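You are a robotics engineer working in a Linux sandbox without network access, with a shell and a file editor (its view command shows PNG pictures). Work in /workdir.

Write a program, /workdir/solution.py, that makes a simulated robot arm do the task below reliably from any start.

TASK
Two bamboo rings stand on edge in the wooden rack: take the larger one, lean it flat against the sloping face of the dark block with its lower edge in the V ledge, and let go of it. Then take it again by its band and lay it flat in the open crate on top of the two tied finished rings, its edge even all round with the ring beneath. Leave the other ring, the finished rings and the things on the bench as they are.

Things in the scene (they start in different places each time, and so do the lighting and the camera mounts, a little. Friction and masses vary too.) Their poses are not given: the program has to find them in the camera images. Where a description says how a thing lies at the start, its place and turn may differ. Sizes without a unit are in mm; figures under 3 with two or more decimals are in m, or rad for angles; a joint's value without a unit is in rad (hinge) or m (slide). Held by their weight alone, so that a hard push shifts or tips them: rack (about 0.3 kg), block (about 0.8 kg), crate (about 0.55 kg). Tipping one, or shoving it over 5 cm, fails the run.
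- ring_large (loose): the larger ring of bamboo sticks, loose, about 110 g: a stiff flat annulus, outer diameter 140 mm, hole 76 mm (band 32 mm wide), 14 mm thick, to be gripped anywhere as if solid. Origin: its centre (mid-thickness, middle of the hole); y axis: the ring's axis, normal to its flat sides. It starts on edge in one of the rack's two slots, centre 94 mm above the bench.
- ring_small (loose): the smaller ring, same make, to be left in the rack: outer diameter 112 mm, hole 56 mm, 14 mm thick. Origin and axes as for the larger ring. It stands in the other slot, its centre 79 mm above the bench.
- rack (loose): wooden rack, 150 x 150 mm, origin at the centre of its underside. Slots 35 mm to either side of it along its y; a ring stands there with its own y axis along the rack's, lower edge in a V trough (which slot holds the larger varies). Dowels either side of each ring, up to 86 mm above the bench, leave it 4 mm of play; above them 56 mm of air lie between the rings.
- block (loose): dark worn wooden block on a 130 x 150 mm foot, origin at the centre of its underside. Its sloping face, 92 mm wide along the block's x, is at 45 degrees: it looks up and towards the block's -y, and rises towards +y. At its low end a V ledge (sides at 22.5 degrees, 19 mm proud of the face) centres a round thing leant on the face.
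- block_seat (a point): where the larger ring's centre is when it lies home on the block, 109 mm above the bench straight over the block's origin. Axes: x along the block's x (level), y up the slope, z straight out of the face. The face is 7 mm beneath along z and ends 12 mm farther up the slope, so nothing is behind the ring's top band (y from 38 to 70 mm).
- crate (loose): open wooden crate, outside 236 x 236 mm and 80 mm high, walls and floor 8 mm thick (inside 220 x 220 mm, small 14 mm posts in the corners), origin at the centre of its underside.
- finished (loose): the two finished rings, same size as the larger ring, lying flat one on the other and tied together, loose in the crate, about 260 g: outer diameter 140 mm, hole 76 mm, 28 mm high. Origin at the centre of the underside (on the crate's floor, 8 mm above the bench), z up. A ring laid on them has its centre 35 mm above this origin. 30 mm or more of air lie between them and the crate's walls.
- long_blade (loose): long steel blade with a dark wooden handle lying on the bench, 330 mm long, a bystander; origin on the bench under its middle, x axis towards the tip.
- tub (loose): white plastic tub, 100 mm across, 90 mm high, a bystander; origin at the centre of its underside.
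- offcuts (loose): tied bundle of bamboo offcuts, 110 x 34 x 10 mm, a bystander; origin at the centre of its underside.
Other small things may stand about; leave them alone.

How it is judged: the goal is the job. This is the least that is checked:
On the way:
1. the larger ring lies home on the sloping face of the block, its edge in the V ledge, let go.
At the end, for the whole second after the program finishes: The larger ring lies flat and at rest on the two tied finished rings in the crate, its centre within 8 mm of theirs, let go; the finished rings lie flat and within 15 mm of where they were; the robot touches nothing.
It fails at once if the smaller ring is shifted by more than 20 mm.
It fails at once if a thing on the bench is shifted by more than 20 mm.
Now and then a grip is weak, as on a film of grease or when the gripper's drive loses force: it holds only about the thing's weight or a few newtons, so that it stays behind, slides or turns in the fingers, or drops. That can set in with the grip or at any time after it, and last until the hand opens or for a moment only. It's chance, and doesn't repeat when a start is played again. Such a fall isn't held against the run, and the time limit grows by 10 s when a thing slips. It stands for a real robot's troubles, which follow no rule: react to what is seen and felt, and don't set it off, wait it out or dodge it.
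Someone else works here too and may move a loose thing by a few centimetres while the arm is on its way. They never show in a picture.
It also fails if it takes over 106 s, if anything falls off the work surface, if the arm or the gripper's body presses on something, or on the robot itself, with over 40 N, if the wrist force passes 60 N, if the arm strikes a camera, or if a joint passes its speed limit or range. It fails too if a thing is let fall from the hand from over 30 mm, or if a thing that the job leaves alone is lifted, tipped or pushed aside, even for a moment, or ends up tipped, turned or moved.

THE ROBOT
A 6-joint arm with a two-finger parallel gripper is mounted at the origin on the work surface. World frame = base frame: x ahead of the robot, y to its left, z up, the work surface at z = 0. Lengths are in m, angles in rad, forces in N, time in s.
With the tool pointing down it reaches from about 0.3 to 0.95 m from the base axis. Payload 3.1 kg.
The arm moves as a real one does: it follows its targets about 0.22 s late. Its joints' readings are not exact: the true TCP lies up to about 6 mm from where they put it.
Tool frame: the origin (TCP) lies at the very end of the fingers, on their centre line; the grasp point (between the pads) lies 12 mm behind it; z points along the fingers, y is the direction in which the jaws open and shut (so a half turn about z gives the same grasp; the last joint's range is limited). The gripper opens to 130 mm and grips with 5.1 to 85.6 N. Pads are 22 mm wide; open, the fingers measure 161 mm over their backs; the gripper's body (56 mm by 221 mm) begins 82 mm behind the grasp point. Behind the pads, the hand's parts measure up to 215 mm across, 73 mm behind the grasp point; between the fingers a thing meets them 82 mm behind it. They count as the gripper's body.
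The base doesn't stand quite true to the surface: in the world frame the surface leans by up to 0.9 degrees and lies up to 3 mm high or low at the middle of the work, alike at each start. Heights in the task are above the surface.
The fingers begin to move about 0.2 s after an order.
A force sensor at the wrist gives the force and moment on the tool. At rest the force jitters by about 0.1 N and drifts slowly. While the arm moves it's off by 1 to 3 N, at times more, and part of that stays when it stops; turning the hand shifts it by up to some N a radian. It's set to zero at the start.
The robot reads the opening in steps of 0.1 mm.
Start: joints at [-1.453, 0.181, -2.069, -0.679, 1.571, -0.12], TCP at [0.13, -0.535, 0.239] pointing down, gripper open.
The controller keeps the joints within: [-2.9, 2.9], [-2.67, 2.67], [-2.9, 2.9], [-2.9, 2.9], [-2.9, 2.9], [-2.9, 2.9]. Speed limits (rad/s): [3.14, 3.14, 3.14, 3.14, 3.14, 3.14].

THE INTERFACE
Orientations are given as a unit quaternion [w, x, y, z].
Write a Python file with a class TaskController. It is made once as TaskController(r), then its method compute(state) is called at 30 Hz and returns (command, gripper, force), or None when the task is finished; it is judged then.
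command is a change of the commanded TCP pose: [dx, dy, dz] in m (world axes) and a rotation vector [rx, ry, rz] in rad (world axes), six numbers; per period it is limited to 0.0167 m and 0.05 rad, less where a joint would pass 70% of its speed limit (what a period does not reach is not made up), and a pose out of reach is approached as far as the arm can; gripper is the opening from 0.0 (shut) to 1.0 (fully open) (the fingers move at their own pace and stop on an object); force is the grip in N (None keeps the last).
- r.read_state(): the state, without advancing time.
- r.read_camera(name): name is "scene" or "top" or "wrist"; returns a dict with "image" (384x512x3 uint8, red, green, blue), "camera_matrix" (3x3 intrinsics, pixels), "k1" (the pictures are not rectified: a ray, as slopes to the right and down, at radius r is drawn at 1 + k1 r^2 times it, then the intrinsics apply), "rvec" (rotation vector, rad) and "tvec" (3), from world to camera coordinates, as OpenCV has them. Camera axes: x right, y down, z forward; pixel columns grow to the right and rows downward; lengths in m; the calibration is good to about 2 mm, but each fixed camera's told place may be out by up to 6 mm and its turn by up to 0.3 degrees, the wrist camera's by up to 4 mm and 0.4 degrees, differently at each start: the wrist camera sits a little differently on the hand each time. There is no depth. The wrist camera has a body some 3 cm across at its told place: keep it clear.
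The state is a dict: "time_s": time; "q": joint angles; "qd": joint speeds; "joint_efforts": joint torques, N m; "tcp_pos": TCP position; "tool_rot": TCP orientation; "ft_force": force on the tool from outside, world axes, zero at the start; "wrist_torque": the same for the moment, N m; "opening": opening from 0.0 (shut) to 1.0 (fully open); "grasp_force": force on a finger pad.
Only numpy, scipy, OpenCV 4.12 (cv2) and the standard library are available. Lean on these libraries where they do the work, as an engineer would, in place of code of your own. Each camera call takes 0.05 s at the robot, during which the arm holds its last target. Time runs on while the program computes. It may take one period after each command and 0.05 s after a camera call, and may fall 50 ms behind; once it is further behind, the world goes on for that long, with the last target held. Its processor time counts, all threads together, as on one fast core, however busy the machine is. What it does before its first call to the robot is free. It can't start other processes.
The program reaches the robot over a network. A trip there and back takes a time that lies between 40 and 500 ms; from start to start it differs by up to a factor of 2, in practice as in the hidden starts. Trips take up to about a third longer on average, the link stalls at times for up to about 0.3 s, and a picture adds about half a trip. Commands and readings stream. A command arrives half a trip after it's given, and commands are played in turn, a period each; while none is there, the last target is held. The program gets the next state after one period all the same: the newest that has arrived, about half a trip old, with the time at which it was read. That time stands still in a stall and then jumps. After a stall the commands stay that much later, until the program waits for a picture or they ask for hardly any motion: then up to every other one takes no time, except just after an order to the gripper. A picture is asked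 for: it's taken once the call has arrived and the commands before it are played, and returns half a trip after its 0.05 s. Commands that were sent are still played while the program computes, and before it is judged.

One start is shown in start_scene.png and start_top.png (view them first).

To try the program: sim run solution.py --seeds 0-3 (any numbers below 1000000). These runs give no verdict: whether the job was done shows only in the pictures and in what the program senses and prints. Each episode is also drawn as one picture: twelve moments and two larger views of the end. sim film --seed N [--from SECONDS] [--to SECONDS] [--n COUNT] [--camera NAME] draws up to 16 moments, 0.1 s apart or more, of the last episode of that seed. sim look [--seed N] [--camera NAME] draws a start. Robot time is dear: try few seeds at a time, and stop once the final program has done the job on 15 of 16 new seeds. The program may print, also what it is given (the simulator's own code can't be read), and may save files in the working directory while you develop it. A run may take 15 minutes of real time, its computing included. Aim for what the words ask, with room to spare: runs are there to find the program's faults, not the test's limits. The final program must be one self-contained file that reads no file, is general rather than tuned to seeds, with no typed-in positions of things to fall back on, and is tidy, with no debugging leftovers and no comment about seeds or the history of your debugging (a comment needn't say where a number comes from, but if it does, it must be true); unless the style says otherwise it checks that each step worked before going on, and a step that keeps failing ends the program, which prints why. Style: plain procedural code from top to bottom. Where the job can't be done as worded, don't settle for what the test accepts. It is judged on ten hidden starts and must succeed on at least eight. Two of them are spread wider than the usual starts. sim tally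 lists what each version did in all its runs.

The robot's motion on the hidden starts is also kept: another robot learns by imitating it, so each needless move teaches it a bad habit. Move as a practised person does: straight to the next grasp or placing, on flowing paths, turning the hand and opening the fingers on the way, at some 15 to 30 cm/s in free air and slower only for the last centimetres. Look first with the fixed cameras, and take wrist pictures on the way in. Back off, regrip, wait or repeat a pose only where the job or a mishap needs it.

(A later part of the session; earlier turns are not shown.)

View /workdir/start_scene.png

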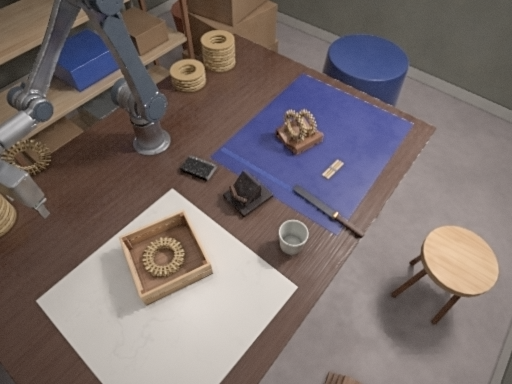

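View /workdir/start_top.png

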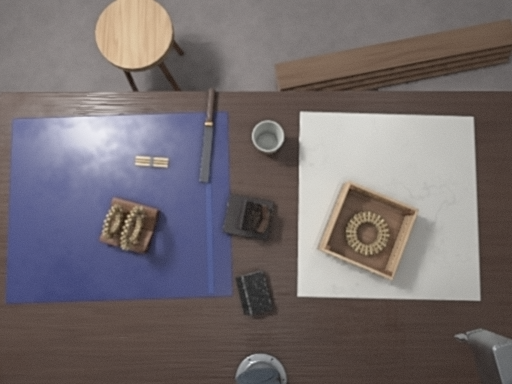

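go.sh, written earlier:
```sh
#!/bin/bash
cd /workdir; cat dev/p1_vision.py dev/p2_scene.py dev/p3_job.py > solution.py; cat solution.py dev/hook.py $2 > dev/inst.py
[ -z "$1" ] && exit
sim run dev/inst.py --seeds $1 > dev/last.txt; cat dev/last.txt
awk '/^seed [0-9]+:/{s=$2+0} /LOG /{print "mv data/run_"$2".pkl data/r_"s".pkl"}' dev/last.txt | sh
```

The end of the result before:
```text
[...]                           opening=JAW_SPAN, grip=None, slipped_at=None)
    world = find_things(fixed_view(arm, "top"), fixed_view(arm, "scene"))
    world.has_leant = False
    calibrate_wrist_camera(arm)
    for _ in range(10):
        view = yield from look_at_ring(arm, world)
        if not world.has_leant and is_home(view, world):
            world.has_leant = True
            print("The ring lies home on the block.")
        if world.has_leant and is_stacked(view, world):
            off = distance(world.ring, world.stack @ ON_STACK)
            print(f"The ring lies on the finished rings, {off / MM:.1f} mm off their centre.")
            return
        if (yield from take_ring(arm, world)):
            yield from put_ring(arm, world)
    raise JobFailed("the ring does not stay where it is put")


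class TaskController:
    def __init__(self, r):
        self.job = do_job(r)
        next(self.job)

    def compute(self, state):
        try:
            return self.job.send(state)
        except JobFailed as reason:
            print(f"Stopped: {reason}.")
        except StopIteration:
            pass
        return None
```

```bash
cd /workdir && python3 - <<'E'
import ast,re
s=open('solution.py').read()
t=ast.parse(s)
names=[]
for n in t.body:
    if isinstance(n,(ast.FunctionDef,ast.ClassDef)): names.append(n.name)
    elif isinstance(n,ast.Assign):
        for x in n.targets:
            names+= [e.id for e in ast.walk(x) if isinstance(e,ast.Name)]
    elif isinstance(n,(ast.Import,ast.ImportFrom)): names+=[a.asname or a.name for a in n.names]
print([n for n in names if len(re.findall(r'\b'+n+r'\b',s))<2])
print([(i+1,len(l)) for i,l in enumerate(s.split('\n')) if len(l)>120])
E
md5sum solution.py; dev/go.sh; md5sum solution.py; sim run solution.py --seeds 100-107
```

```text
['TaskController']
[]
73fd5eb3cc48bc1e0130d69cf1047ce4  solution.py
73fd5eb3cc48bc1e0130d69cf1047ce4  solution.py
seed 100: ran (30.55 s, 1.0 s of it while the program computed)
  peaks (forces smoothed over 0.04 s; joint_speed as a share of its limit): {'wrist_N': 2.36, 'joint_speed': 0.32}
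  printed:
    The ring has slipped from the fingers.
    The ring lies home on the block.
    The ring lies on the finished rings, 0.8 mm off their centre.
seed 101: ran (26.07 s, 0.91 s of it while the program computed)
  peaks (forces smoothed over 0.04 s; joint_speed as a share of its limit): {'wrist_N': 3.98, 'joint_speed': 0.3}
  printed:
    The ring lies home on the block.
    The ring lies on the finished rings, 1.7 mm off their centre.
seed 102: ran (27.87 s, 1.13 s of it while the program computed)
  peaks (forces smoothed over 0.04 s; joint_speed as a share of its limit): {'wrist_N': 2.7, 'joint_speed': 0.32}; upsets: ['block was moved 26 mm at 5.1 s']
  printed:
    The ring lies home on the block.
    The ring lies on the finished rings, 1.8 mm off their centre.
seed 103: ran (29.17 s, 1.14 s of it while the program computed)
  peaks (forces smoothed over 0.04 s; joint_speed as a share of its limit): {'wrist_N': 2.63, 'joint_speed': 0.32}; upsets: ['block was moved 18 mm at 5.2 s']
  printed:
    The ring lies home on the block.
    The ring lies on the finished rings, 1.4 mm off their centre.
seed 104: ran (24.91 s, 0.95 s of it while the program computed)
  peaks (forces smoothed over 0.04 s; joint_speed as a share of its limit): {'wrist_N': 2.78, 'joint_speed': 0.33}
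  printed:
    The ring lies home on the block.
    The ring lies on the finished rings, 0.6 mm off their centre.
seed 105: ran (28.28 s, 1.03 s of it while the program computed)
  peaks (forces smoothed over 0.04 s; joint_speed as a share of its limit): {'wrist_N': 2.78, 'joint_speed': 0.32}; upsets: ['block was moved 29 mm at 12.2 s']
  printed:
    The ring lies home on the block.
    The ring lies on the finished rings, 0.6 mm off their centre.
seed 106: ran (27.25 s, 1.05 s of it while the program computed)
  peaks (forces smoothed over 0.04 s; joint_speed as a share of its limit): {'wrist_N': 3.33, 'joint_speed': 0.31}
  printed:
    The ring lies home on the block.
    The ring lies on the finished rings, 1.8 mm off their centre.
seed 107: ran (24.67 s, 0.96 s of it while the program computed)
  peaks (forces smoothed over 0.04 s; joint_speed as a share of its limit): {'wrist_N': 2.49, 'joint_speed': 0.32}
  printed:
    The ring lies home on the block.
    The ring lies on the finished rings, 1.0 mm off their centre.
seed 100 drawn, picture: /workdir/pics/film_75_100.png
seed 101 drawn, picture: /workdir/pics/film_75_101.png
seed 102 drawn, picture: /workdir/pics/film_75_102.png
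seed 103 drawn, picture: /workdir/pics/film_75_103.png
seed 104 drawn, picture: /workdir/pics/film_75_104.png
seed 105 drawn, picture: /workdir/pics/film_75_105.png
seed 106 drawn, picture: /workdir/pics/film_75_106.png
seed 107 drawn, picture: /workdir/pics/film_75_107.png
8 run
```

View /workdir/pics/film_75_100.png

View /workdir/pics/film_75_105.png

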